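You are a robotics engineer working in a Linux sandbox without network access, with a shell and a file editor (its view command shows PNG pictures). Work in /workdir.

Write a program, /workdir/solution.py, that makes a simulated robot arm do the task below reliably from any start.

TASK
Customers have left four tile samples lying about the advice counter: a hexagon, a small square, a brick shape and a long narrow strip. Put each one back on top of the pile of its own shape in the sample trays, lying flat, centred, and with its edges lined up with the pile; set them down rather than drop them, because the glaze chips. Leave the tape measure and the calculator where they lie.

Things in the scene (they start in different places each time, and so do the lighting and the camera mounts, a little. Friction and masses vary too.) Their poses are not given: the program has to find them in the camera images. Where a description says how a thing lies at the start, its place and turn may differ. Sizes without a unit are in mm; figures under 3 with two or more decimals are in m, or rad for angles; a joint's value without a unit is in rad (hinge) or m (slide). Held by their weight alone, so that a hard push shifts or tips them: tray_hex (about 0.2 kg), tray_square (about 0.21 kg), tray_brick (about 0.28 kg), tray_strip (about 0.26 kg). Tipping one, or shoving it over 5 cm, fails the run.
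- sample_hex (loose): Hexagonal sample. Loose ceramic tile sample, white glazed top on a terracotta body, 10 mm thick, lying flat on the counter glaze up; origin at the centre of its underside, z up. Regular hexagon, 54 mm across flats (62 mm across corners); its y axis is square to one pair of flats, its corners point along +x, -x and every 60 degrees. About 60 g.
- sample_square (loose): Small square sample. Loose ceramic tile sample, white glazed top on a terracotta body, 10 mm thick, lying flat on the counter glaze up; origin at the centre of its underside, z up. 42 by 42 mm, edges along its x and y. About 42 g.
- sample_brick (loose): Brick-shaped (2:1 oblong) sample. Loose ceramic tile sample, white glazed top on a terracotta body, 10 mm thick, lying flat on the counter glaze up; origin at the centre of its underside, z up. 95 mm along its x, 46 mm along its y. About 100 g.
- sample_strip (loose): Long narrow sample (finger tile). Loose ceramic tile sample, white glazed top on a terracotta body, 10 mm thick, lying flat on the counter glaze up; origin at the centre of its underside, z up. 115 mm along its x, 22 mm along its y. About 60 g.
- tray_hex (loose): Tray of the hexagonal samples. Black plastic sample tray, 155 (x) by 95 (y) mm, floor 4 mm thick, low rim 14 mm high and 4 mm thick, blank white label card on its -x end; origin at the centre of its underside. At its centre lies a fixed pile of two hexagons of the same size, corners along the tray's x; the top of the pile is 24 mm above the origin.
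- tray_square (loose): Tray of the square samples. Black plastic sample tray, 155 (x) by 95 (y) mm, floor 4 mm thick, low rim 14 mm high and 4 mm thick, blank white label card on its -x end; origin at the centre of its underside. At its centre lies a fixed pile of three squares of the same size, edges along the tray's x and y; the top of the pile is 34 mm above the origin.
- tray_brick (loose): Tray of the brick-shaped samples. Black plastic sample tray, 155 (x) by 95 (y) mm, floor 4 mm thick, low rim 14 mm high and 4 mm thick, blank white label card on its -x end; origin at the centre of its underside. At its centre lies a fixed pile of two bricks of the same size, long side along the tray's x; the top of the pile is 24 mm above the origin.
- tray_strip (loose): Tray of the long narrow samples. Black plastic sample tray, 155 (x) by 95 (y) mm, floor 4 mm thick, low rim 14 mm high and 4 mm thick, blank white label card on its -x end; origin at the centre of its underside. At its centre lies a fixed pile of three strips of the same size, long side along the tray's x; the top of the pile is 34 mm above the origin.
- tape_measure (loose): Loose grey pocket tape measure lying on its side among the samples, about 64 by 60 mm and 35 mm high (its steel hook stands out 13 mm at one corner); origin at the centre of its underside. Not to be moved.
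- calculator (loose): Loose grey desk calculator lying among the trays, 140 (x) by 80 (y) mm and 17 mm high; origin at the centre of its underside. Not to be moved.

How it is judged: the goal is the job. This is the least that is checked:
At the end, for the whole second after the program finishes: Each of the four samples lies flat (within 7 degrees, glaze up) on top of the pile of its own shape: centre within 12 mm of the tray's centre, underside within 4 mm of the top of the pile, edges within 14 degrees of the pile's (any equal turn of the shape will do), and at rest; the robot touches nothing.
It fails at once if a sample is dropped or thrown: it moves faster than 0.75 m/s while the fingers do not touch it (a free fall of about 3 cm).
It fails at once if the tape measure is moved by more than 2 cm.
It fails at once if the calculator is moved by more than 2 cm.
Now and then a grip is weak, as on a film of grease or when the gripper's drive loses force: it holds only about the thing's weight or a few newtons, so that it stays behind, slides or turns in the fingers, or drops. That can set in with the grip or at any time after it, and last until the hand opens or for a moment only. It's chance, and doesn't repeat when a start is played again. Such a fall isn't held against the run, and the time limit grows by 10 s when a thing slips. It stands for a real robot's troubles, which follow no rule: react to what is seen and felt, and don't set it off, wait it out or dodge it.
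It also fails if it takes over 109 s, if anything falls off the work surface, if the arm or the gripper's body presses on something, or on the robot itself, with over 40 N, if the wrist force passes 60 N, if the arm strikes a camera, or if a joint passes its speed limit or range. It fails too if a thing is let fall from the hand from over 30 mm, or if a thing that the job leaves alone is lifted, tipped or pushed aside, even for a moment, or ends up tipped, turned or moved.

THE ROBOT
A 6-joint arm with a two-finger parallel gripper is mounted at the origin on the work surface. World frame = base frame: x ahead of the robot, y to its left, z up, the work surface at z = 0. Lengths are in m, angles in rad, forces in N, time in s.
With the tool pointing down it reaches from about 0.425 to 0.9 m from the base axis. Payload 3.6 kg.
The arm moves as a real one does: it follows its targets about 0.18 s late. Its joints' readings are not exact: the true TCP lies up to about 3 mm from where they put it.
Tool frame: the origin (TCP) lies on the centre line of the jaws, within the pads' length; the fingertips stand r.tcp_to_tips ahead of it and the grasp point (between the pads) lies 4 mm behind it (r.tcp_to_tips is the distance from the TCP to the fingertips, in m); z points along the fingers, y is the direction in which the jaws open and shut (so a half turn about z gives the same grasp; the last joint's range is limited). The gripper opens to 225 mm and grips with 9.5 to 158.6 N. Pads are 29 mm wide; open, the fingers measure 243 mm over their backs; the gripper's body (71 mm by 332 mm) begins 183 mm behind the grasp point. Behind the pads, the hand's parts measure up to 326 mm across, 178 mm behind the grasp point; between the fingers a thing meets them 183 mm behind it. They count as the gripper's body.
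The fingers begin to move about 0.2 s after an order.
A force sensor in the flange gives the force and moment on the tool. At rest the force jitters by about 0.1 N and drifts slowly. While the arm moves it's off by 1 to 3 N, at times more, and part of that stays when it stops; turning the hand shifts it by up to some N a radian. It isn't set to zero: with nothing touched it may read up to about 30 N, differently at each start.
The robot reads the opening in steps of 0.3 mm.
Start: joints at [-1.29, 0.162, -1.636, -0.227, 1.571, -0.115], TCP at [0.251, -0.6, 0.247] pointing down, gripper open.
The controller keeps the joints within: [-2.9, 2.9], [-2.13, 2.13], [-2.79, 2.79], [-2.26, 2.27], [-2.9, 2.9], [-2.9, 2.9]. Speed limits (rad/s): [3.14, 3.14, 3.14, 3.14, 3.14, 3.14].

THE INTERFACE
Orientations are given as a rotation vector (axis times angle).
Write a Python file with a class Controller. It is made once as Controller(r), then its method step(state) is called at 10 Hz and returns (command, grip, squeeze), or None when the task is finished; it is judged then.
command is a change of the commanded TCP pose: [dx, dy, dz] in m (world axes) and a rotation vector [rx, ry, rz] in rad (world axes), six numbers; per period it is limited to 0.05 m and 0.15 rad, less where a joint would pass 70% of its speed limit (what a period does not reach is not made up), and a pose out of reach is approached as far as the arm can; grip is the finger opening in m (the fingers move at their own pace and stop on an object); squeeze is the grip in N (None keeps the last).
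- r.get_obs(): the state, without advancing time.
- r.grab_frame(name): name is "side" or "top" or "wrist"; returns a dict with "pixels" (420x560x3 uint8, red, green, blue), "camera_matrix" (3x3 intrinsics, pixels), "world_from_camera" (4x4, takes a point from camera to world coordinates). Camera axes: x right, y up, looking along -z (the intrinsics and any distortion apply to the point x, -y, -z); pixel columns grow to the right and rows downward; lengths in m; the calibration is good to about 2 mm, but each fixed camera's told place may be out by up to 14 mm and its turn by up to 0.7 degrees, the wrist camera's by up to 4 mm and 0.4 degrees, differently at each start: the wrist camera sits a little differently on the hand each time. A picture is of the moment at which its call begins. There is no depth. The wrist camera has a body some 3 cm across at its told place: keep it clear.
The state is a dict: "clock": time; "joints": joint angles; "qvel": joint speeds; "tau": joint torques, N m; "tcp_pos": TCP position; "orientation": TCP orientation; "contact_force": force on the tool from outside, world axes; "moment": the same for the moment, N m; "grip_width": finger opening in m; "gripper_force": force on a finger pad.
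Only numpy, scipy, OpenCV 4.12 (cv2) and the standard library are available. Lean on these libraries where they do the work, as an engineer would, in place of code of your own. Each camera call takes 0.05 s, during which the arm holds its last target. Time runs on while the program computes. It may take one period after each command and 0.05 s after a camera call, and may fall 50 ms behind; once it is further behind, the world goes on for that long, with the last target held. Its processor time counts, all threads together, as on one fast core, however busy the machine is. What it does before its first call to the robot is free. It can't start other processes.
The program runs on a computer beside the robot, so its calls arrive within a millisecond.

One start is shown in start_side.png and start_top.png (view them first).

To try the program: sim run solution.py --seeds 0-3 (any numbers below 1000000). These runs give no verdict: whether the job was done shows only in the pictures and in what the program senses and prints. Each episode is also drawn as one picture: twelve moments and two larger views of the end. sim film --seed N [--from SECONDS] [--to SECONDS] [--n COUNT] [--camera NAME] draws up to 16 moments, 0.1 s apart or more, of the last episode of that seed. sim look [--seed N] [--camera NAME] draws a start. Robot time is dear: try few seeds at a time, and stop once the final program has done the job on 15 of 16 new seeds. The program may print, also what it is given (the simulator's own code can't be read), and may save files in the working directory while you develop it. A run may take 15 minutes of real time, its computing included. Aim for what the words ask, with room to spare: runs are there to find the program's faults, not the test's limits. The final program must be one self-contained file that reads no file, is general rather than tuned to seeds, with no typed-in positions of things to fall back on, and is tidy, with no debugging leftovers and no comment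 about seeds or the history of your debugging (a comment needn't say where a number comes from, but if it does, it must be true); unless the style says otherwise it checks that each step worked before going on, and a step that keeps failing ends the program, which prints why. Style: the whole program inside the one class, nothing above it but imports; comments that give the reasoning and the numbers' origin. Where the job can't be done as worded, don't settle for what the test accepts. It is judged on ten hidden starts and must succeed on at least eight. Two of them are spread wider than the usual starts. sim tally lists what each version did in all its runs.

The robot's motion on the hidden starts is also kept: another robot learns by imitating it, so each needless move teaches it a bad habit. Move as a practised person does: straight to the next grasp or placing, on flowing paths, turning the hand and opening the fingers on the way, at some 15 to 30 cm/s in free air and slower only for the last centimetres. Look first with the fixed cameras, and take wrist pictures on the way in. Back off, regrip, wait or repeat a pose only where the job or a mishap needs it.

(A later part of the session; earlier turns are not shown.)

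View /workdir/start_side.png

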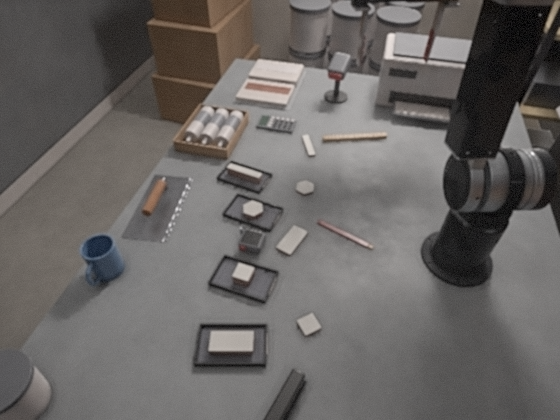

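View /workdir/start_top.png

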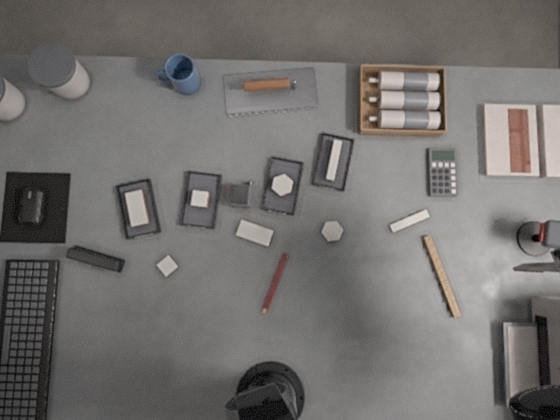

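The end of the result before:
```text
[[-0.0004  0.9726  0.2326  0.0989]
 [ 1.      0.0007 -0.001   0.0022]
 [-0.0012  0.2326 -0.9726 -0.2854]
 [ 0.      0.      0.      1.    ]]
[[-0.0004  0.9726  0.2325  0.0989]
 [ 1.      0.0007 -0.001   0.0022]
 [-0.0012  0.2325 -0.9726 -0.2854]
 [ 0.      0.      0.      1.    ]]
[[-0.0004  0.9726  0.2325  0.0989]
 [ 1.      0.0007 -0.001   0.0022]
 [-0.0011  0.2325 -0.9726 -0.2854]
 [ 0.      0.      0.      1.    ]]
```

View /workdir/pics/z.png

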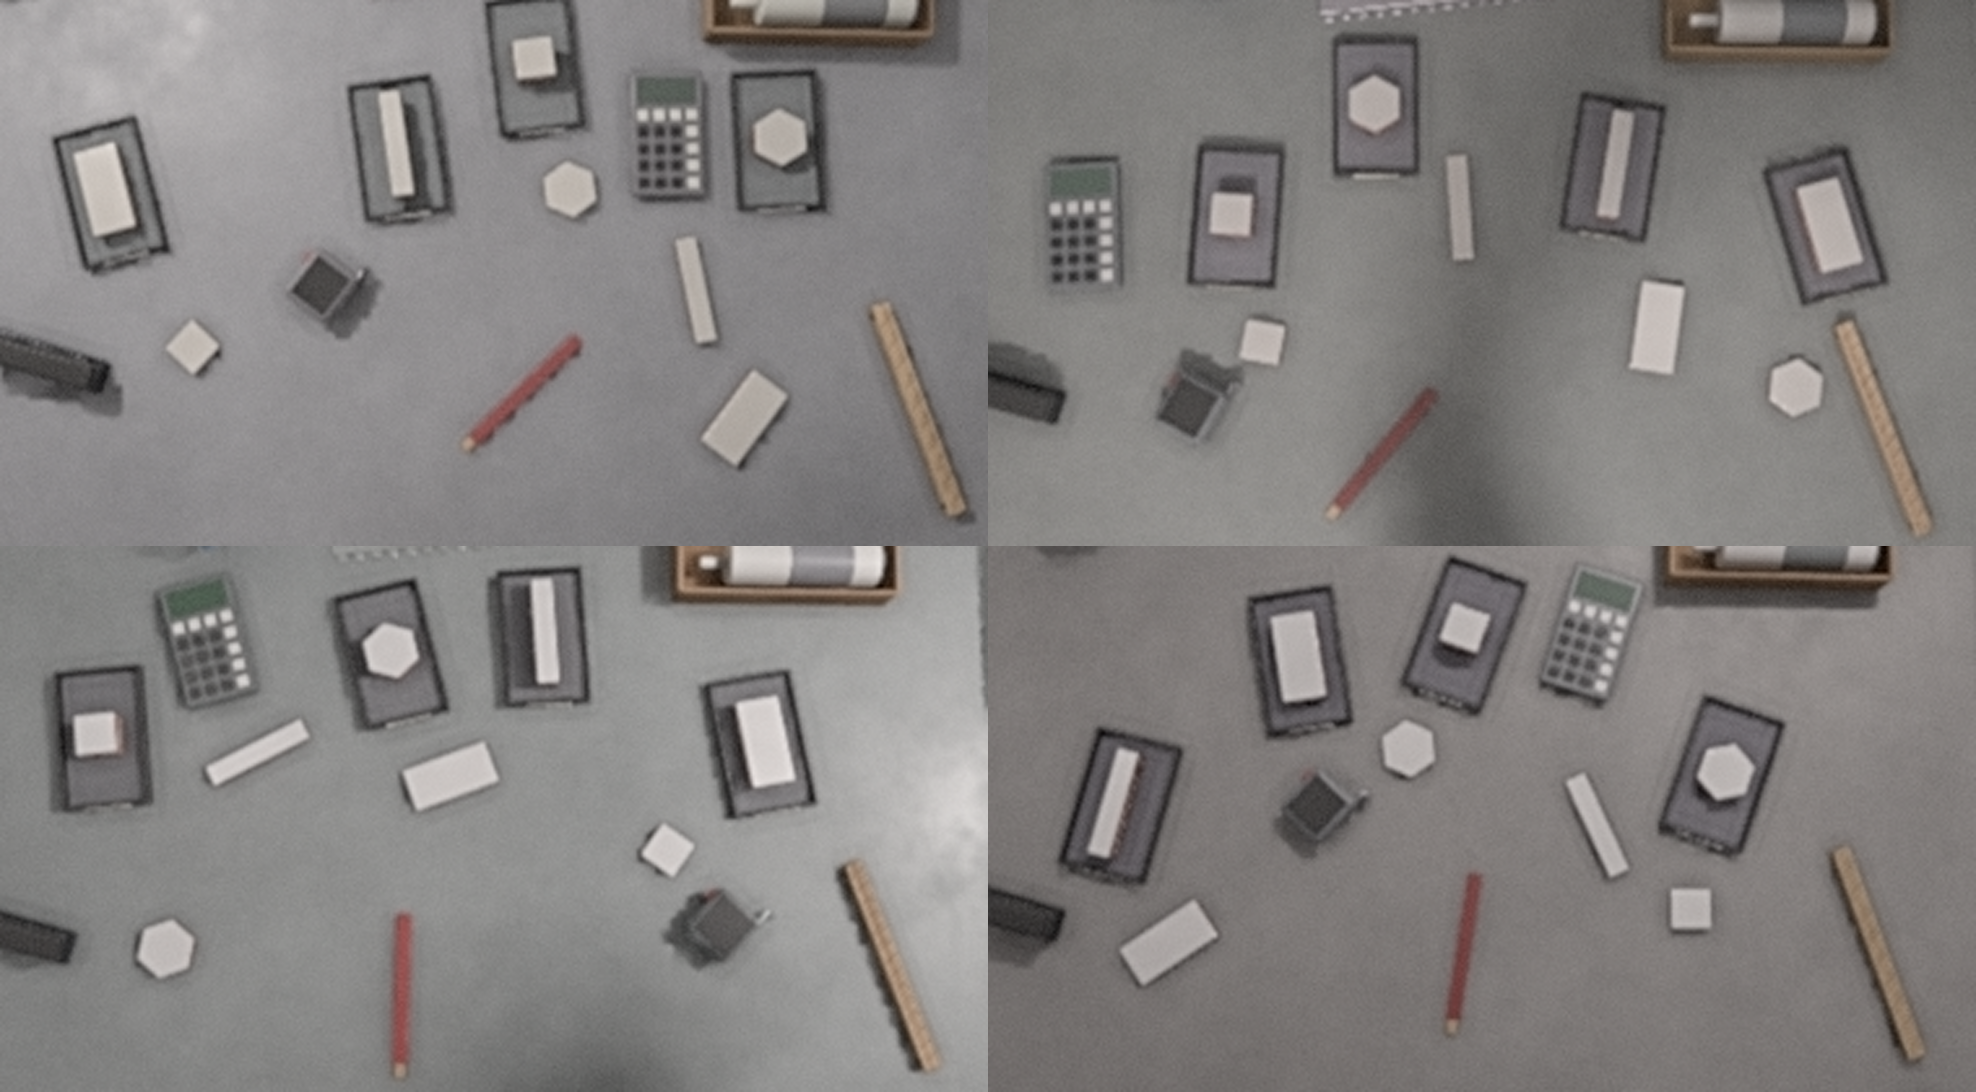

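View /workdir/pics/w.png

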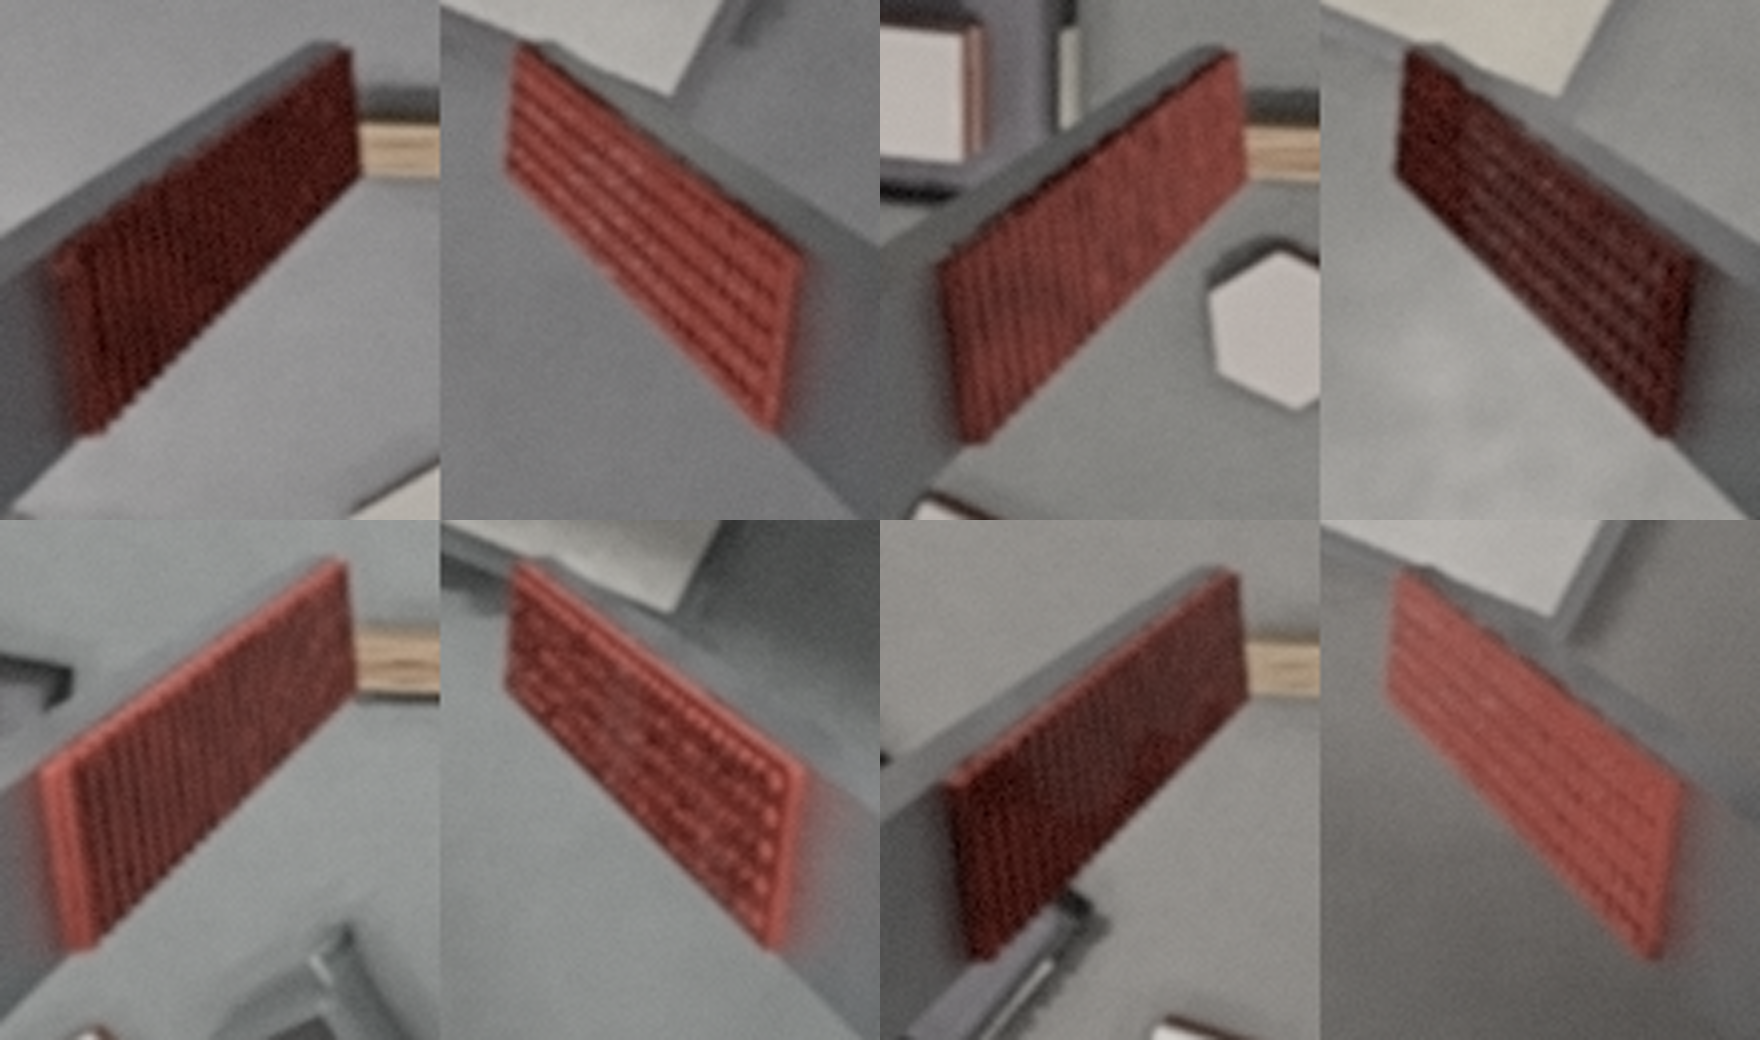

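```bash
cd /workdir; cat > pad.py <<'E'
import pickle,cv2,numpy as np
from scipy.spatial.transform import Rotation as R
np.set_printoptions(precision=1,suppress=True,linewidth=200)
D=[pickle.load(open('data/s%d.pkl'%i,'rb')) for i in range(16)]
out=[];ims=[]
for d in D:
    T=np.eye(4);T[:3,:3]=R.from_rotvec(d['st']['orientation']).as_matrix();T[:3,3]=d['st']['tcp_pos']
    M=np.linalg.inv(T)@d['wrist']['world_from_camera'];K=d['wrist']['camera_matrix']
    p=d['wrist']['pixels'].astype(np.float32)
    red=(p[...,0]-p[...,1])/(p[...,0]+p[...,1]+10)
    ims.append(np.clip(np.hstack([red[215:345,50:160],red[215:345,405:515]])*600,0,255))
    m=(red>0.17).astype(np.uint8);m[:215]=0;m[350:]=0
    cs=sorted(cv2.findContours(m,0,1)[0],key=cv2.contourArea)[-2:];cs.sort(key=lambda c:c[:,0,0].mean())
    row=[]
    for c,s in zip(cs,(-1,1)):
        q=cv2.approxPolyN(c,4).reshape(-1,2).astype(float)
        r=np.c_[(q[:,0]-K[0,2])/K[0,0],-(q[:,1]-K[1,2])/K[0,0],-np.ones(4)]@M[:3,:3].T
        P=M[:3,3]+r*((s*.1125-M[1,3])/r[:,1])[:,None]
        P=P[np.argsort(P[:,0]+P[:,2])]
        row+=list(P[:,[0,2]].ravel()*1000)
    out.append(row)
out=np.array(out);print(out);print(np.median(out,0));print(out.std(0))
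cv2.imwrite('pics/w.png',cv2.resize(np.vstack([np.hstack(ims[i*4:i*4+4]) for i in range(4)]),None,fx=2,fy=2))
E
python3 pad.py
```

View /workdir/pics/w.png

```text
[[ -14.3 -101.4   14.4  -98.3  -13.7   13.    14.1    6.2   -9.3 -103.2   17.3 -102.7   -9.7   -0.3   16.7   -0.6]
 [ -10.2 -103.3   18.  -103.9  -10.5    4.6   17.1   -1.5  -13.   -98.    13.7  -94.8   14.4  -58.5  -11.2   -0.7]
 [ -13.3  -96.1   15.   -97.2  -13.7    8.3   14.1   15.   -11.8 -104.9   15.9 -102.2  -10.5   -0.5   16.1    1.4]
 [ -10.7 -101.5   18.3 -102.    -9.7    7.1   16.8    2.6   -8.7 -104.2   18.8 -102.5   -8.9    2.    18.4    1.8]
 [ -13.3  -97.1   18.   -97.5  -13.7   17.8   18.7    7.3   -7.2  -96.6   19.6  -96.4   -5.8   -1.7   16.3    3.5]
 [ -13.3  -99.1   21.2  -95.7   -8.    16.7   18.9    9.5   -5.7 -100.4   21.9 -100.7   -5.1    0.8   21.4    2.7]
 [ -12.2  -99.9   16.7  -99.7  -12.1   15.7   16.2    4.5   -7.3 -104.7   18.5 -104.3   -7.4   -4.1   19.3   -4.1]
 [ -11.7  -99.8   17.6 -103.1  -10.5    9.1   16.8    2.6   -9.8 -100.4   18.  -100.7   -9.7    4.2   17.8    4. ]
 [  -9.6 -100.3   18.4 -101.2  -10.5    4.6   17.8    4.9  -10.3  -99.5   16.3  -99.2  -10.4   -0.6   17.1    3.8]
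 [ -14.9  -99.5   16.6  -96.8  -12.1   11.1   15.1    8.6   -7.2 -102.7   19.3 -106.    -5.1   -5.8   18.4   -6.5]
 [ -11.7 -100.8   17.3 -102.3   -9.7    7.    17.1   -1.5  -13.   -97.    13.8  -93.8  -12.9   10.4   13.9   12. ]
 [ -16.   -95.7   13.9  -93.6  -16.3   27.1   12.3   12.4   -9.8 -101.4   15.5 -101.3   -8.9   -4.6   17.3   -2.7]
 [  -8.2 -105.7   20.2 -105.2   -8.2    3.    18.8    1.    -8.2 -104.1   19.2 -103.3   -8.1   -0.    18.8    6.4]
 [ -11.7  -95.7   15.7  -96.1  -11.3   13.6   17.4    9.2   -7.3 -107.6   19.6 -106.8   -5.9   -6.    20.6   -6. ]
 [ -15.4  -98.7   16.3  -98.9  -12.1    6.5   14.9    6.4  -10.8 -103.7   17.8 -102.7  -10.4    1.6   17.5   -0.5]
 [  -6.7 -106.3   20.9 -106.8   -6.1   -7.2   18.8   -7.2  -13.6  -97.    15.7  -99.3  -13.7   10.3   14.7   12.3]]
[ -12.   -99.8   17.5  -99.3  -10.9    8.7   17.     5.5   -9.6 -102.1   17.9 -101.7   -8.9   -0.4   17.4    1.6]
[ 2.5  3.1  2.1  3.6  2.5  7.5  1.9  5.5  2.3  3.2  2.2  3.6  6.2 15.   7.2  5.3]
[ WARN:0@0.281] global loadsave.cpp:1063 imwrite_ Unsupported depth image for selected encoder is fallbacked to CV_8U.
```

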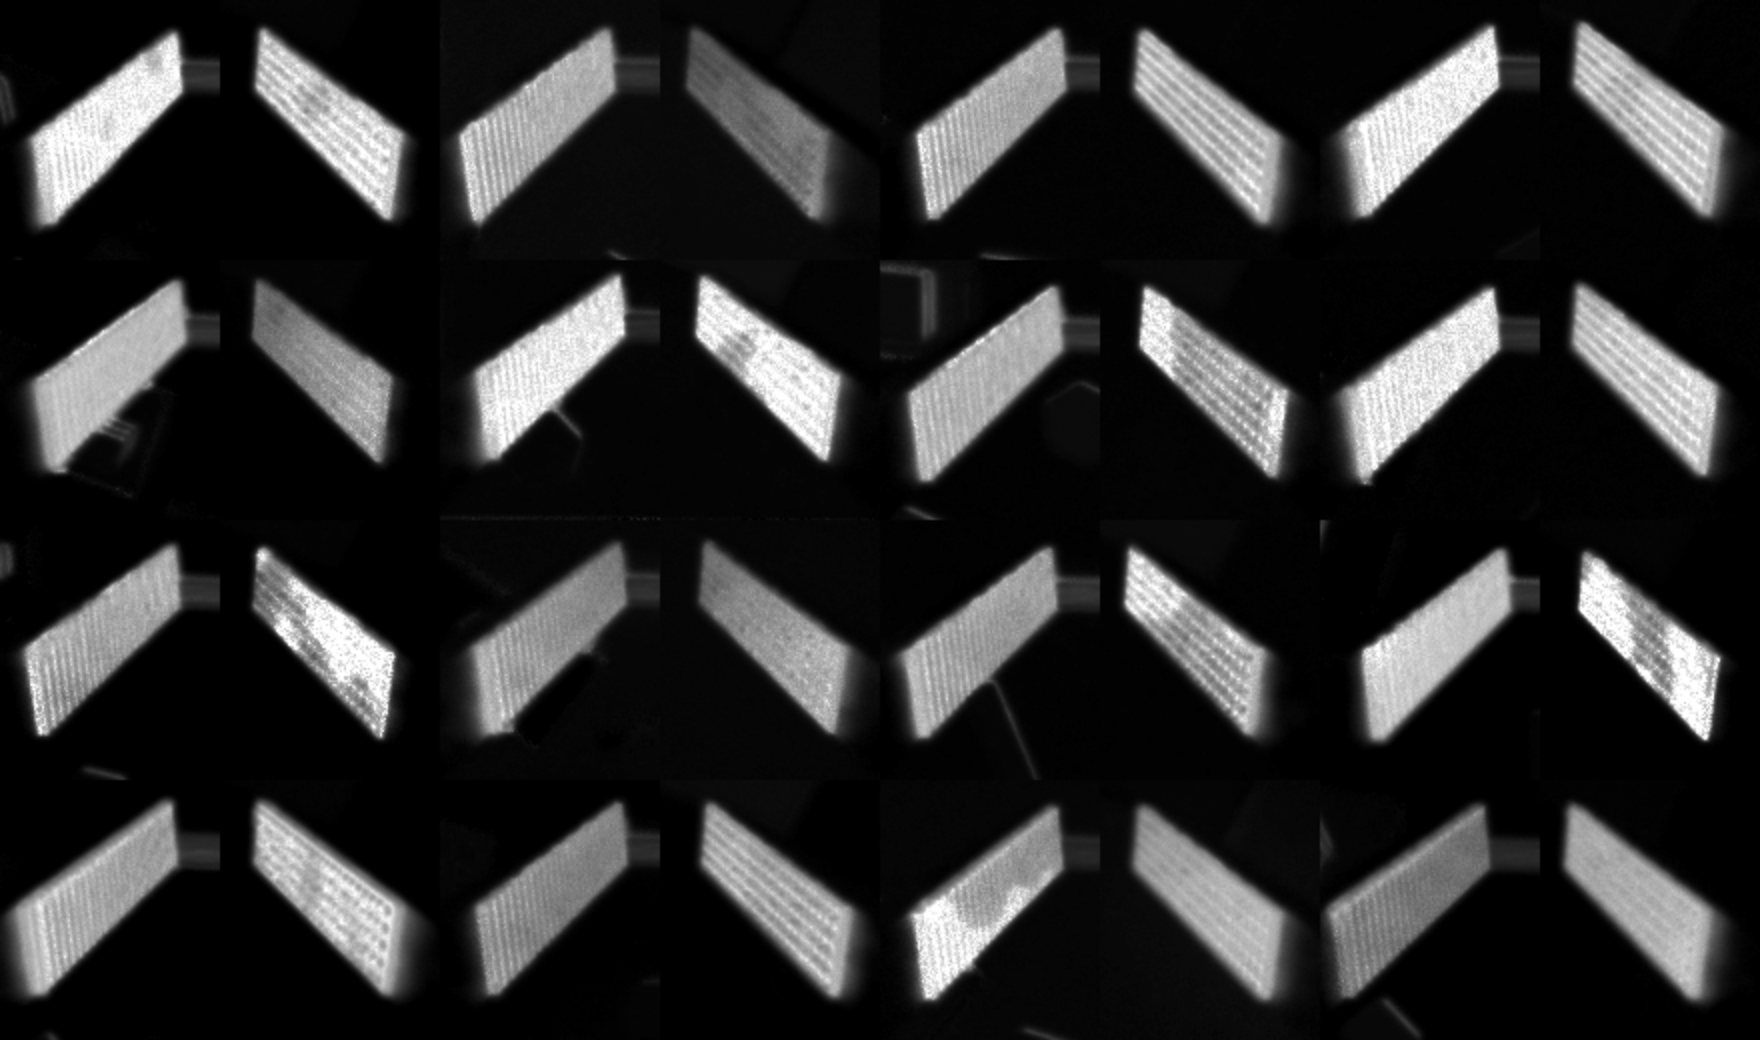

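```bash
cd /workdir; cat > per.py <<'E'
import numpy as np, cv2
from scipy.optimize import least_squares
from types import SimpleNamespace as NS
class P:
    SHAPES={'hex':(0.0624,0.054,6,0.024),'square':(.042,.042,4,.034),'brick':(.095,.046,2,.024),'strip':(.115,.022,2,.034)}
    @staticmethod
    def pose(p,yaw=0.,rv=None):
        T=np.eye(4);T[:3,:3]=cv2.Rodrigues(np.array([0,0,yaw],float) if rv is None else np.array(rv,float))[0];T[:3,3]=p;return T
    @staticmethod
    def apply(T,p): return p@T[:3,:3].T+T[:3,3]
    @staticmethod
    def outline(c,step):
        pts,nrm,side=[],[],[]
        for i,(a,b) in enumerate(zip(c,np.roll(c,-1,0))):
            L=np.linalg.norm(b-a);t=(b-a)/L;n=max(4,int(L/step))
            pts+=[a+t*s for s in np.linspace(.004,L-.004,n)];nrm+=[np.cross(t,[0,0,1])]*n;side+=[i]*n
        return NS(corners=c,pts=np.array(pts),nrm=np.array(nrm),side=np.array(side))
    def __init__(s):
        s.m={}
        for k,(L,W,sym,h) in s.SHAPES.items():
            if sym==6: a=np.arange(6)*np.pi/3;c=np.c_[np.cos(a),np.sin(a),0*a]*L/2
            else: c=np.array([[1,-1,0],[1,1,0],[-1,1,0],[-1,-1,0]])*[L/2,W/2,0]
            s.m[k]=s.outline(c,.005)
        s.rim=s.outline(np.array([[1,-1,0],[1,1,0],[-1,1,0],[-1,-1,0]])*[.0755,.0455,0],.008)
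    def view(s,f):
        T=f['world_from_camera']@np.diag([1,-1,-1,1.])
        g=cv2.GaussianBlur(f['pixels'][...,1:].mean(2,dtype=np.float32),(0,0),.6)
        return NS(K=f['camera_matrix'],T=T,P=f['camera_matrix']@np.linalg.inv(T)[:3],img=g,rgb=f['pixels'])
    def project(s,v,p):
        q=p@v.P[:,:3].T+v.P[:,3];return q[...,:2]/q[...,2:]
    def lift(s,v,uv,z):
        r=np.c_[uv,np.ones(len(uv))]@np.linalg.inv(v.P[:,:3]).T
        return v.T[:3,3]+r*((z-v.T[2,3])/r[:,2:])
    def sample(s,img,uv):
        uv=uv.astype(np.float32)
        return cv2.remap(img,uv[...,0],uv[...,1],cv2.INTER_LINEAR,borderMode=cv2.BORDER_REPLICATE)
    def edges(s,v,m,T,reach):
        p=s.apply(T,m.pts);uv=s.project(v,p)
        t=s.project(v,s.apply(T,m.pts+.001*np.cross(m.nrm,[0,0,1])))-uv
        n=np.c_[-t[:,1],t[:,0]];n/=np.linalg.norm(n,axis=1)[:,None]
        n*=np.sign(np.sum(n*(s.project(v,s.apply(T,m.pts+.001*m.nrm))-uv),1))[:,None]
        o=np.arange(-reach-1.5,reach+1.6,.5)
        pr=s.sample(v.img,uv[:,None]+o[None,:,None]*n[:,None])
        d=pr[:,:-4]-pr[:,4:];o=o[2:-2]
        k=np.argmax(d[:,1:-1]*(1-.4*(o[1:-1]/reach)**2),1)+1;i=np.arange(len(k))
        a,b,c=d[i,k-1],d[i,k],d[i,k+1]
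        off=o[k]+.5*np.clip(.5*(c-a)/np.maximum(2*b-a-c,1e-3),-1,1)
        con=b/np.maximum(pr[i,k],10)
        return NS(uv=uv+off[:,None]*n,n=n,off=off,con=con,ok=con>.04)
    def fit(s,v,m,T):
        for reach in(3,2):
            e=s.edges(v,m,T,reach)
            if e.ok.sum()<8:return T,0,0
            def mk(x):
                U=T.copy();U[:3,:3]=cv2.Rodrigues(np.array([0,0,x[2]]))[0]@T[:3,:3];U[:2,3]+=x[:2];return U
            f=lambda x:np.sum((s.project(v,s.apply(mk(x),m.pts))-e.uv)*e.n,1)[e.ok]
            r=least_squares(f,np.zeros(3),loss='soft_l1',f_scale=.4,x_scale=[.001,.001,.03],max_nfev=5)
            T=mk(r.x)
        e=s.edges(v,m,T,2)
        return T,np.mean(e.ok*np.exp(-.5*(e.off/.7)**2)),np.median(e.con)
    def blobs(s,v):
        g=v.img.astype(np.uint8);out=[]
        for th in range(70,250,8):
            for c in cv2.findContours((g>th).astype(np.uint8),cv2.RETR_LIST,cv2.CHAIN_APPROX_SIMPLE)[0]:
                if len(c)<4:continue
                a=-cv2.contourArea(c,True)
                if not 50<a<20000:continue
                p=s.lift(v,c[:,0].astype(float),.02)[:,:2].astype(np.float32)*1000
                (x,y),(w,h),ang=cv2.minAreaRect(p);ang=np.radians(ang)
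                if not .3<np.hypot(x,y)/1000<1:continue
                fill=cv2.contourArea(p)/(w*h)
                if w<h:w,h,ang=h,w,ang+np.pi/2
                px=np.sqrt(cv2.contourArea(p)/a)
                for k,(L,W,sym,_) in s.SHAPES.items():
                    err=abs(w+px-L*1000)/(.1*L*1000+px*1.5)
                    e2=abs(h+px-W*1000)/(.1*W*1000+px*1.5)
                    e3=abs(fill-(.77 if sym==6 else .92))/.15
                    if max(err,e2,e3)<1: out.append((err+e2+e3,k,x/1000,y/1000,ang))
        out.sort();keep=[]
        for o in out:
            if all(o[1]!=q[1] or np.hypot(o[2]-q[2],o[3]-q[3])>.012 for q in keep):keep.append(o)
        return keep
    def rimscore(s,v,k,T):
        sym=s.SHAPES[k][2];best=(-1,0)
        for j in range(sym//2):
            U=T@s.pose([0,0,0],j*2*np.pi/sym);U[2,3]=.014
            o=np.array([-.011,-.003,0,.003,.011])
            pr=s.sample(v.img,s.project(v,s.apply(U,s.rim.pts[:,None]+o[None,:,None]*s.rim.nrm[:,None])))
            sc=np.mean(pr[:,1:4].min(1)<.75*pr[:,[0,4]].max(1))
            if sc>best[0]:best=(sc,U)
        return best
if __name__=='__main__':
    import pickle,time
    s=P()
    for i in range(16):
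        d=pickle.load(open('data/s%d.pkl'%i,'rb'))
        for cam in('top','side'):
            t=time.process_time();v=s.view(d[cam]);res=[]
            for _,k,x,y,a in s.blobs(v):
                T,sc,con=s.fit(v,s.m[k],s.pose([x,y,.02],a));r=s.rimscore(v,k,T)[0]
                res.append((k,sc,con,r,*T[:2,3]))
            print(i,cam,len(res),'%.2f'%(time.process_time()-t))
            for k in s.SHAPES: print('   ',k,' | '.join('%.2f c%.2f r%.2f (%.3f %.3f)'%r[1:] for r in sorted(res,key=lambda r:-r[1]) if r[0]==k and r[1]>.3))
E
python3 per.py
```

```text
0 top 11 0.08
    hex 0.99 c0.30 r0.03 (0.507 -0.222) | 0.82 c0.42 r1.00 (0.549 -0.365) | 0.38 c0.38 r0.64 (0.629 0.378)
    square 0.97 c0.28 r0.00 (0.443 -0.064) | 0.77 c0.44 r0.62 (0.628 0.378)
    brick 0.98 c0.26 r0.00 (0.297 0.318) | 0.81 c0.41 r0.97 (0.691 0.071)
    strip 0.96 c0.27 r0.00 (0.398 0.234) | 0.70 c0.42 r0.93 (0.588 0.235)
0 side 9 0.07
    hex 0.97 c0.24 r0.10 (0.491 -0.193) | 0.89 c0.34 r0.57 (0.534 -0.345)
    square 0.97 c0.23 r0.00 (0.427 -0.041) | 0.68 c0.36 r0.16 (0.608 0.372)
    brick 0.94 c0.28 r0.00 (0.282 0.328) | 0.82 c0.36 r0.91 (0.671 0.082) | 0.39 c0.50 r0.52 (-0.069 -0.325)
    strip 0.95 c0.27 r0.00 (0.380 0.248) | 0.74 c0.35 r0.34 (0.570 0.232)
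1 top 14 0.09
    hex 0.97 c0.32 r0.05 (0.283 0.363) | 0.89 c0.44 r0.93 (0.595 -0.352) | 0.38 c0.38 r0.31 (0.498 0.432) | 0.38 c0.23 r0.36 (0.879 -0.315)
    square 0.99 c0.34 r0.12 (0.570 -0.078) | 0.69 c0.38 r0.78 (0.498 0.432) | 0.36 c0.33 r0.22 (0.822 -0.433) | 0.34 c0.37 r0.14 (0.765 -0.432)
    brick 0.97 c0.39 r0.00 (0.323 -0.243) | 0.92 c0.44 r0.95 (0.529 -0.212)
    strip 0.97 c0.32 r0.00 (0.472 0.087) | 0.74 c0.44 r1.00 (0.516 0.243) | 0.31 c0.38 r0.26 (0.129 0.725)
1 side 13 0.08
    hex 0.98 c0.33 r0.10 (0.290 0.353) | 0.79 c0.39 r0.55 (0.600 -0.374) | 0.55 c0.10 r0.36 (-0.142 -0.368) | 0.42 c0.28 r0.19 (0.573 -0.086)
    square 0.93 c0.31 r0.16 (0.573 -0.086) | 0.59 c0.38 r0.34 (0.507 0.401)
    brick 0.95 c0.33 r0.00 (0.328 -0.250) | 0.86 c0.41 r0.59 (0.535 -0.233) | 0.50 c0.58 r0.33 (-0.070 -0.349) | 0.30 c0.42 r0.40 (-0.140 -0.364)
    strip 0.95 c0.31 r0.00 (0.477 0.079) | 0.64 c0.36 r0.34 (0.524 0.213)
2 top 13 0.09
    hex 0.97 c0.35 r0.07 (0.537 0.074) | 0.76 c0.46 r0.93 (0.703 0.044) | 0.42 c0.39 r0.33 (0.615 -0.329) | 0.36 c0.12 r0.26 (0.460 -0.793)
    square 0.96 c0.37 r0.02 (0.420 -0.147) | 0.65 c0.40 r0.95 (0.616 -0.329) | 0.36 c0.40 r0.24 (0.854 -0.457) | 0.33 c0.45 r0.40 (0.794 -0.458)
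    brick 0.95 c0.36 r0.00 (0.543 -0.109) | 0.74 c0.45 r0.83 (0.656 0.246) | 0.66 c0.48 r0.24 (0.519 0.690)
    strip 0.93 c0.41 r0.00 (0.380 -0.265) | 0.60 c0.52 r0.91 (0.691 -0.148)
2 side 11 0.07
    hex 0.94 c0.30 r0.07 (0.538 0.097) | 0.81 c0.40 r0.78 (0.704 0.054) | 0.68 c0.32 r0.38 (0.620 -0.321) | 0.48 c0.19 r0.21 (-0.211 -0.443) | 0.43 c0.28 r0.02 (0.423 -0.119) | 0.31 c0.27 r0.12 (0.800 -0.466)
    square 0.94 c0.31 r0.02 (0.423 -0.119) | 0.79 c0.32 r0.19 (0.620 -0.322)
    brick 0.97 c0.29 r0.00 (0.545 -0.083) | 0.57 c0.42 r0.74 (0.657 0.253)
    strip 
3 top 11 0.07
    hex 0.98 c0.28 r0.12 (0.562 -0.100) | 0.87 c0.40 r0.95 (0.626 -0.332)
    square 0.98 c0.24 r0.00 (0.379 0.309) | 0.83 c0.36 r0.93 (0.710 -0.057) | 0.40 c0.43 r0.41 (0.784 -0.469) | 0.38 c0.38 r0.24 (0.843 -0.468)
    brick 0.96 c0.29 r0.00 (0.317 -0.293) | 0.88 c0.37 r0.90 (0.550 0.415)
    strip 0.98 c0.30 r0.00 (0.454 -0.239) | 0.82 c0.45 r0.95 (0.610 0.094)
3 side 8 0.06
    hex 0.96 c0.24 r0.09 (0.562 -0.088) | 0.73 c0.32 r0.48 (0.628 -0.338) | 0.56 c0.26 r0.45 (0.717 -0.068)
    square 0.99 c0.27 r0.03 (0.379 0.326) | 0.72 c0.29 r0.31 (0.716 -0.068)
    brick 0.93 c0.20 r0.00 (0.316 -0.281) | 0.62 c0.31 r0.90 (0.553 0.421)
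    strip 0.44 c0.45 r0.24 (0.616 0.085)
4 top 15 0.10
    hex 0.96 c0.41 r1.00 (0.640 -0.067) | 0.95 c0.32 r0.03 (0.536 0.097) | 0.48 c0.26 r0.29 (0.876 -0.340) | 0.45 c0.27 r0.33 (0.817 -0.338) | 0.34 c0.37 r0.45 (0.576 0.338) | 0.30 c0.06 r0.40 (-0.041 -0.702)
    square 0.98 c0.27 r0.14 (0.367 -0.186) | 0.84 c0.38 r0.98 (0.576 0.338) | 0.36 c0.36 r0.28 (0.818 -0.451) | 0.34 c0.40 r0.40 (0.761 -0.451)
    brick 0.96 c0.28 r0.00 (0.411 -0.080) | 0.94 c0.41 r1.00 (0.562 -0.203)
    strip 0.98 c0.27 r0.00 (0.340 0.289) | 0.86 c0.38 r1.00 (0.464 -0.341) | 0.46 c0.46 r0.29 (0.140 0.705)
4 side 14 0.09
    hex 0.95 c0.25 r0.03 (0.541 0.112) | 0.86 c0.38 r0.62 (0.648 -0.060) | 0.49 c0.24 r0.36 (-0.137 -0.382) | 0.45 c0.21 r0.16 (0.773 -0.343) | 0.32 c0.22 r0.22 (0.894 -0.343)
    square 0.99 c0.20 r0.05 (0.376 -0.170) | 0.62 c0.42 r0.34 (0.579 0.333)
    brick 0.95 c0.21 r0.00 (0.419 -0.065) | 0.90 c0.43 r0.64 (0.572 -0.195) | 0.53 c0.40 r0.22 (-0.137 -0.385) | 0.36 c0.47 r0.28 (-0.069 -0.326)
    strip 0.98 c0.25 r0.00 (0.343 0.298) | 0.88 c0.37 r0.31 (0.477 -0.343)
5 top 9 0.07
    hex 0.99 c0.37 r0.00 (0.433 -0.318) | 0.82 c0.38 r0.97 (0.606 -0.364)
    square 1.00 c0.32 r0.00 (0.410 0.199) | 0.89 c0.41 r1.00 (0.613 0.030) | 0.37 c0.38 r0.26 (0.771 -0.455)
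    brick 0.99 c0.33 r0.02 (0.306 0.318) | 0.87 c0.41 r0.90 (0.596 -0.207)
    strip 0.97 c0.33 r0.00 (0.414 -0.166) | 0.86 c0.36 r0.69 (0.497 0.354)
5 side 13 0.08
    hex 0.96 c0.27 r0.00 (0.437 -0.302) | 0.73 c0.32 r0.71 (0.612 -0.360) | 0.51 c0.32 r0.34 (0.617 0.022)
    square 0.96 c0.27 r0.00 (0.408 0.210) | 0.71 c0.33 r0.02 (0.617 0.023)
    brick 0.98 c0.29 r0.02 (0.302 0.327) | 0.85 c0.35 r0.81 (0.601 -0.204) | 0.72 c0.17 r0.03 (0.782 -0.354) | 0.69 c0.15 r0.09 (0.842 -0.355)
    strip 0.96 c0.27 r0.00 (0.416 -0.152) | 0.73 c0.32 r0.31 (0.496 0.347)
6 top 12 0.08
    hex 0.99 c0.31 r0.02 (0.370 -0.382) | 0.87 c0.39 r1.00 (0.673 0.079) | 0.35 c0.33 r0.33 (0.548 0.231)
    square 0.97 c0.29 r0.05 (0.409 0.193) | 0.84 c0.37 r1.00 (0.548 0.232) | 0.35 c0.43 r0.16 (0.779 -0.460) | 0.32 c0.36 r0.24 (0.838 -0.459)
    brick 0.98 c0.31 r0.00 (0.432 -0.233) | 0.90 c0.39 r1.00 (0.547 -0.421)
    strip 0.97 c0.28 r0.07 (0.560 -0.017) | 0.87 c0.37 r1.00 (0.611 -0.187)
6 side 14 0.09
    hex 0.93 c0.26 r0.09 (0.369 -0.361) | 0.62 c0.39 r0.84 (0.682 0.082) | 0.42 c0.40 r0.45 (0.559 0.228) | 0.41 c0.15 r0.29 (-0.145 -0.374) | 0.31 c0.19 r0.17 (0.849 -0.374)
    square 0.95 c0.28 r0.10 (0.415 0.213) | 0.61 c0.50 r0.41 (-0.074 -0.349) | 0.52 c0.42 r0.34 (0.559 0.229)
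    brick 0.95 c0.23 r0.00 (0.433 -0.213) | 0.83 c0.35 r0.52 (0.548 -0.418) | 0.45 c0.55 r0.38 (-0.073 -0.341) | 0.33 c0.44 r0.21 (-0.145 -0.380)
    strip 0.94 c0.29 r0.07 (0.564 -0.000)
7 top 11 0.07
    hex 0.98 c0.29 r0.12 (0.463 0.255) | 0.88 c0.39 r0.98 (0.518 -0.334)
    square 0.98 c0.28 r0.10 (0.533 -0.062) | 0.81 c0.36 r0.66 (0.694 0.185) | 0.47 c0.37 r0.24 (0.843 -0.457) | 0.45 c0.43 r0.38 (0.784 -0.458)
    brick 0.99 c0.30 r0.00 (0.419 -0.140) | 0.87 c0.40 r0.91 (0.661 -0.147)
    strip 0.98 c0.32 r0.00 (0.342 -0.285) | 0.80 c0.44 r0.95 (0.547 0.057) | 0.39 c0.41 r0.31 (0.136 0.697)
7 side 13 0.08
    hex 0.97 c0.26 r0.14 (0.466 0.274) | 0.79 c0.36 r0.48 (0.524 -0.327) | 0.39 c0.22 r0.21 (0.538 -0.041)
    square 0.96 c0.23 r0.22 (0.538 -0.042) | 0.65 c0.41 r0.09 (0.702 0.183)
    brick 0.94 c0.24 r0.00 (0.424 -0.119) | 0.63 c0.23 r0.12 (0.913 -0.346) | 0.58 c0.42 r0.64 (0.668 -0.139) | 0.58 c0.23 r0.36 (0.795 -0.347) | 0.53 c0.21 r0.21 (0.854 -0.346)
    strip 0.97 c0.24 r0.00 (0.347 -0.265) | 0.61 c0.31 r0.07 (0.554 0.056)
8 top 10 0.07
    hex 0.99 c0.30 r0.00 (0.418 -0.252) | 0.86 c0.45 r0.95 (0.519 0.365)
    square 0.99 c0.33 r0.00 (0.396 0.162) | 0.86 c0.46 r0.98 (0.595 0.162)
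    brick 0.98 c0.34 r0.00 (0.502 0.027) | 0.91 c0.44 r0.98 (0.694 -0.129) | 0.39 c0.22 r0.26 (0.436 -0.800)
    strip 0.96 c0.33 r0.03 (0.430 -0.066) | 0.80 c0.41 r0.83 (0.588 -0.413) | 0.48 c0.45 r0.17 (0.145 0.701)
8 side 13 0.08
    hex 0.95 c0.23 r0.00 (0.410 -0.255) | 0.72 c0.43 r0.93 (0.510 0.352) | 0.48 c0.42 r0.33 (0.589 0.139) | 0.45 c0.22 r0.10 (0.775 -0.391) | 0.39 c0.44 r0.29 (-0.161 -0.463) | 0.38 c0.20 r0.24 (0.837 -0.389) | 0.30 c0.24 r0.24 (-0.263 -0.503)
    square 0.96 c0.25 r0.00 (0.387 0.160) | 0.67 c0.42 r0.03 (0.589 0.140)
    brick 0.98 c0.22 r0.00 (0.493 0.025) | 0.80 c0.43 r0.60 (0.687 -0.143)
    strip 0.94 c0.23 r0.03 (0.421 -0.069) | 0.86 c0.31 r0.28 (0.584 -0.439)
9 top 10 0.07
    hex 0.98 c0.29 r0.00 (0.438 0.184) | 0.88 c0.40 r0.98 (0.619 -0.187) | 0.35 c0.04 r0.22 (0.143 0.526)
    square 0.98 c0.32 r0.07 (0.557 0.138) | 0.75 c0.38 r1.00 (0.503 -0.353)
    brick 0.96 c0.30 r0.00 (0.445 0.053) | 0.91 c0.39 r0.90 (0.707 0.087)
    strip 0.99 c0.32 r0.00 (0.410 -0.143) | 0.76 c0.40 r0.97 (0.560 -0.063) | 0.39 c0.26 r0.09 (0.158 0.714)
9 side 12 0.08
    hex 0.96 c0.27 r0.00 (0.422 0.210) | 0.85 c0.35 r0.60 (0.603 -0.157) | 0.55 c0.27 r0.33 (0.494 -0.329)
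    square 0.98 c0.26 r0.09 (0.537 0.167) | 0.89 c0.29 r0.19 (0.494 -0.329)
    brick 0.92 c0.26 r0.00 (0.430 0.084) | 0.89 c0.33 r0.62 (0.687 0.108) | 0.61 c0.15 r0.07 (0.832 -0.311)
    strip 0.97 c0.28 r0.00 (0.399 -0.106) | 0.79 c0.33 r0.26 (0.545 -0.049)
10 top 16 0.09
    hex 0.98 c0.29 r0.05 (0.565 0.130) | 0.82 c0.41 r0.98 (0.652 0.253) | 0.48 c0.30 r0.36 (0.888 -0.340) | 0.37 c0.40 r0.34 (0.659 0.012)
    square 0.97 c0.30 r0.00 (0.437 -0.154) | 0.83 c0.43 r1.00 (0.659 0.012) | 0.34 c0.43 r0.22 (0.772 -0.453) | 0.32 c0.40 r0.21 (0.829 -0.453)
    brick 0.98 c0.29 r0.00 (0.475 0.327) | 0.91 c0.45 r1.00 (0.619 -0.332)
    strip 0.99 c0.37 r0.00 (0.404 -0.295) | 0.85 c0.40 r0.38 (0.506 0.511)
10 side 13 0.08
    hex 0.98 c0.23 r0.09 (0.561 0.158) | 0.75 c0.35 r0.84 (0.648 0.270) | 0.63 c0.15 r0.36 (-0.141 -0.335) | 0.43 c0.33 r0.28 (0.659 0.022) | 0.33 c0.20 r0.00 (0.436 -0.123)
    square 0.96 c0.21 r0.00 (0.436 -0.123) | 0.87 c0.33 r0.17 (0.659 0.023)
    brick 0.96 c0.24 r0.00 (0.470 0.352) | 0.94 c0.33 r0.29 (0.619 -0.308) | 0.69 c0.19 r0.07 (0.774 -0.330) | 0.39 c0.53 r0.22 (-0.070 -0.307)
    strip 0.98 c0.27 r0.00 (0.404 -0.262) | 0.78 c0.31 r0.67 (0.503 0.515)
11 top 14 0.09
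    hex 0.99 c0.29 r0.00 (0.510 0.059) | 0.78 c0.44 r1.00 (0.515 0.443) | 0.51 c0.29 r0.34 (0.820 -0.341) | 0.49 c0.27 r0.33 (0.879 -0.340) | 0.46 c0.20 r0.14 (0.240 -0.746)
    square 0.98 c0.26 r0.10 (0.404 -0.107) | 0.75 c0.35 r0.86 (0.558 -0.437) | 0.31 c0.38 r0.17 (0.764 -0.454)
    brick 0.98 c0.25 r0.00 (0.312 -0.316) | 0.91 c0.42 r1.00 (0.609 -0.285)
    strip 0.97 c0.28 r0.05 (0.489 -0.156) | 0.86 c0.42 r1.00 (0.621 -0.078) | 0.48 c0.40 r0.12 (0.122 0.704)
11 side 14 0.08
    hex 0.96 c0.22 r0.00 (0.539 0.064) | 0.74 c0.28 r0.28 (0.592 -0.457) | 0.64 c0.41 r0.93 (0.544 0.439) | 0.38 c0.43 r0.48 (-0.121 -0.423) | 0.36 c0.18 r0.00 (0.434 -0.103)
    square 0.97 c0.20 r0.00 (0.434 -0.103) | 0.75 c0.30 r0.19 (0.593 -0.457)
    brick 0.97 c0.20 r0.00 (0.342 -0.312) | 0.86 c0.36 r0.64 (0.642 -0.293) | 0.59 c0.18 r0.10 (0.803 -0.366) | 0.54 c0.40 r0.21 (-0.049 -0.334)
    strip 0.97 c0.23 r0.05 (0.519 -0.152) | 0.80 c0.38 r0.33 (0.657 -0.096)
12 top 13 0.08
    hex 0.99 c0.33 r0.00 (0.345 0.320) | 0.86 c0.45 r1.00 (0.671 0.085) | 0.46 c0.37 r0.93 (0.577 0.404) | 0.45 c0.08 r0.14 (0.810 0.128) | 0.31 c0.27 r0.50 (0.774 -0.329)
    square 0.99 c0.28 r0.12 (0.451 -0.217) | 0.77 c0.43 r0.95 (0.577 0.405) | 0.40 c0.40 r0.21 (0.833 -0.448)
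    brick 0.99 c0.31 r0.00 (0.531 0.018) | 0.88 c0.41 r0.86 (0.570 -0.326)
    strip 0.99 c0.33 r0.00 (0.557 0.228) | 0.76 c0.47 r0.84 (0.695 -0.085)
12 side 12 0.08
    hex 0.96 c0.28 r0.02 (0.343 0.324) | 0.71 c0.48 r0.76 (0.677 0.082) | 0.42 c0.24 r0.24 (0.917 -0.361) | 0.35 c0.21 r0.17 (0.459 -0.213)
    square 0.98 c0.24 r0.16 (0.459 -0.215) | 0.55 c0.47 r0.34 (0.578 0.394)
    brick 0.97 c0.25 r0.00 (0.535 0.024) | 0.88 c0.34 r0.45 (0.584 -0.335) | 0.54 c0.56 r0.33 (-0.049 -0.341)
    strip 0.95 c0.28 r0.00 (0.557 0.236) | 0.76 c0.51 r0.05 (0.706 -0.100)
13 top 12 0.08
    hex 0.99 c0.32 r0.00 (0.354 -0.310) | 0.86 c0.38 r0.95 (0.634 0.006) | 0.36 c0.35 r0.31 (0.711 -0.145)
    square 0.97 c0.27 r0.03 (0.520 0.083) | 0.84 c0.38 r0.95 (0.711 -0.145) | 0.34 c0.35 r0.38 (0.792 -0.450) | 0.32 c0.35 r0.24 (0.852 -0.451)
    brick 1.00 c0.31 r0.00 (0.476 -0.148) | 0.89 c0.41 r0.74 (0.570 0.364) | 0.63 c0.33 r0.19 (0.516 0.694)
    strip 0.97 c0.29 r0.02 (0.459 -0.001) | 0.79 c0.37 r0.79 (0.611 0.226)
13 side 16 0.09
    hex 0.96 c0.24 r0.00 (0.336 -0.311) | 0.77 c0.39 r0.71 (0.615 -0.007) | 0.55 c0.32 r0.33 (0.695 -0.165) | 0.35 c0.24 r0.10 (0.833 -0.484)
    square 0.95 c0.23 r0.07 (0.500 0.081) | 0.82 c0.32 r0.03 (0.695 -0.165)
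    brick 0.97 c0.26 r0.00 (0.457 -0.148) | 0.80 c0.34 r0.98 (0.551 0.349) | 0.74 c0.23 r0.16 (0.896 -0.356) | 0.73 c0.22 r0.12 (0.777 -0.358) | 0.69 c0.19 r0.19 (0.836 -0.359)
    strip 0.93 c0.24 r0.02 (0.440 -0.002) | 0.76 c0.32 r0.02 (0.593 0.203)
14 top 10 0.07
    hex 0.98 c0.31 r0.10 (0.538 0.055) | 0.84 c0.42 r0.95 (0.522 -0.292)
    square 0.93 c0.32 r0.12 (0.372 -0.255) | 0.81 c0.43 r0.91 (0.674 -0.002) | 0.50 c0.47 r0.21 (0.841 -0.443) | 0.44 c0.47 r0.34 (0.781 -0.444)
    brick 1.00 c0.37 r0.00 (0.321 0.305) | 0.86 c0.50 r0.91 (0.636 0.180)
    strip 0.98 c0.34 r0.00 (0.460 -0.152) | 0.85 c0.45 r0.88 (0.469 0.373)
14 side 15 0.09
    hex 0.97 c0.24 r0.16 (0.547 0.053) | 0.76 c0.41 r0.79 (0.535 -0.306) | 0.52 c0.47 r0.43 (0.689 -0.027) | 0.42 c0.19 r0.40 (-0.233 -0.473) | 0.42 c0.22 r0.09 (0.384 -0.257)
    square 0.96 c0.25 r0.10 (0.384 -0.256) | 0.64 c0.47 r0.28 (0.689 -0.026)
    brick 0.99 c0.30 r0.00 (0.332 0.301) | 0.70 c0.32 r0.16 (0.920 -0.365) | 0.66 c0.29 r0.26 (0.860 -0.370) | 0.64 c0.28 r0.55 (0.801 -0.361) | 0.63 c0.59 r0.55 (0.648 0.165)
    strip 0.93 c0.26 r0.00 (0.470 -0.153) | 0.66 c0.49 r0.10 (0.482 0.350)
15 top 11 0.08
    hex 0.97 c0.31 r0.00 (0.320 0.305) | 0.89 c0.45 r0.48 (0.551 -0.391) | 0.41 c0.37 r0.81 (0.546 0.358)
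    square 0.98 c0.27 r0.00 (0.446 -0.260) | 0.74 c0.37 r0.84 (0.546 0.357)
    brick 1.00 c0.28 r0.00 (0.527 0.042) | 0.89 c0.40 r0.91 (0.691 0.099)
    strip 0.96 c0.29 r0.00 (0.443 -0.125) | 0.81 c0.42 r0.52 (0.628 -0.171) | 0.38 c0.39 r0.12 (0.137 0.715)
15 side 15 0.09
    hex 0.98 c0.30 r0.00 (0.314 0.315) | 0.79 c0.41 r0.40 (0.540 -0.386) | 0.46 c0.52 r0.24 (0.659 0.104) | 0.40 c0.22 r0.00 (0.437 -0.242) | 0.35 c0.29 r0.36 (0.893 -0.352) | 0.30 c0.28 r0.21 (0.833 -0.471)
    square 0.96 c0.23 r0.00 (0.436 -0.242) | 0.71 c0.49 r0.22 (0.541 0.348)
    brick 0.98 c0.28 r0.00 (0.517 0.056) | 0.68 c0.58 r0.38 (0.681 0.100) | 0.68 c0.29 r0.26 (0.834 -0.358) | 0.64 c0.31 r0.48 (0.775 -0.357)
    strip 0.93 c0.25 r0.00 (0.433 -0.109) | 0.77 c0.51 r0.10 (0.619 -0.177)
```

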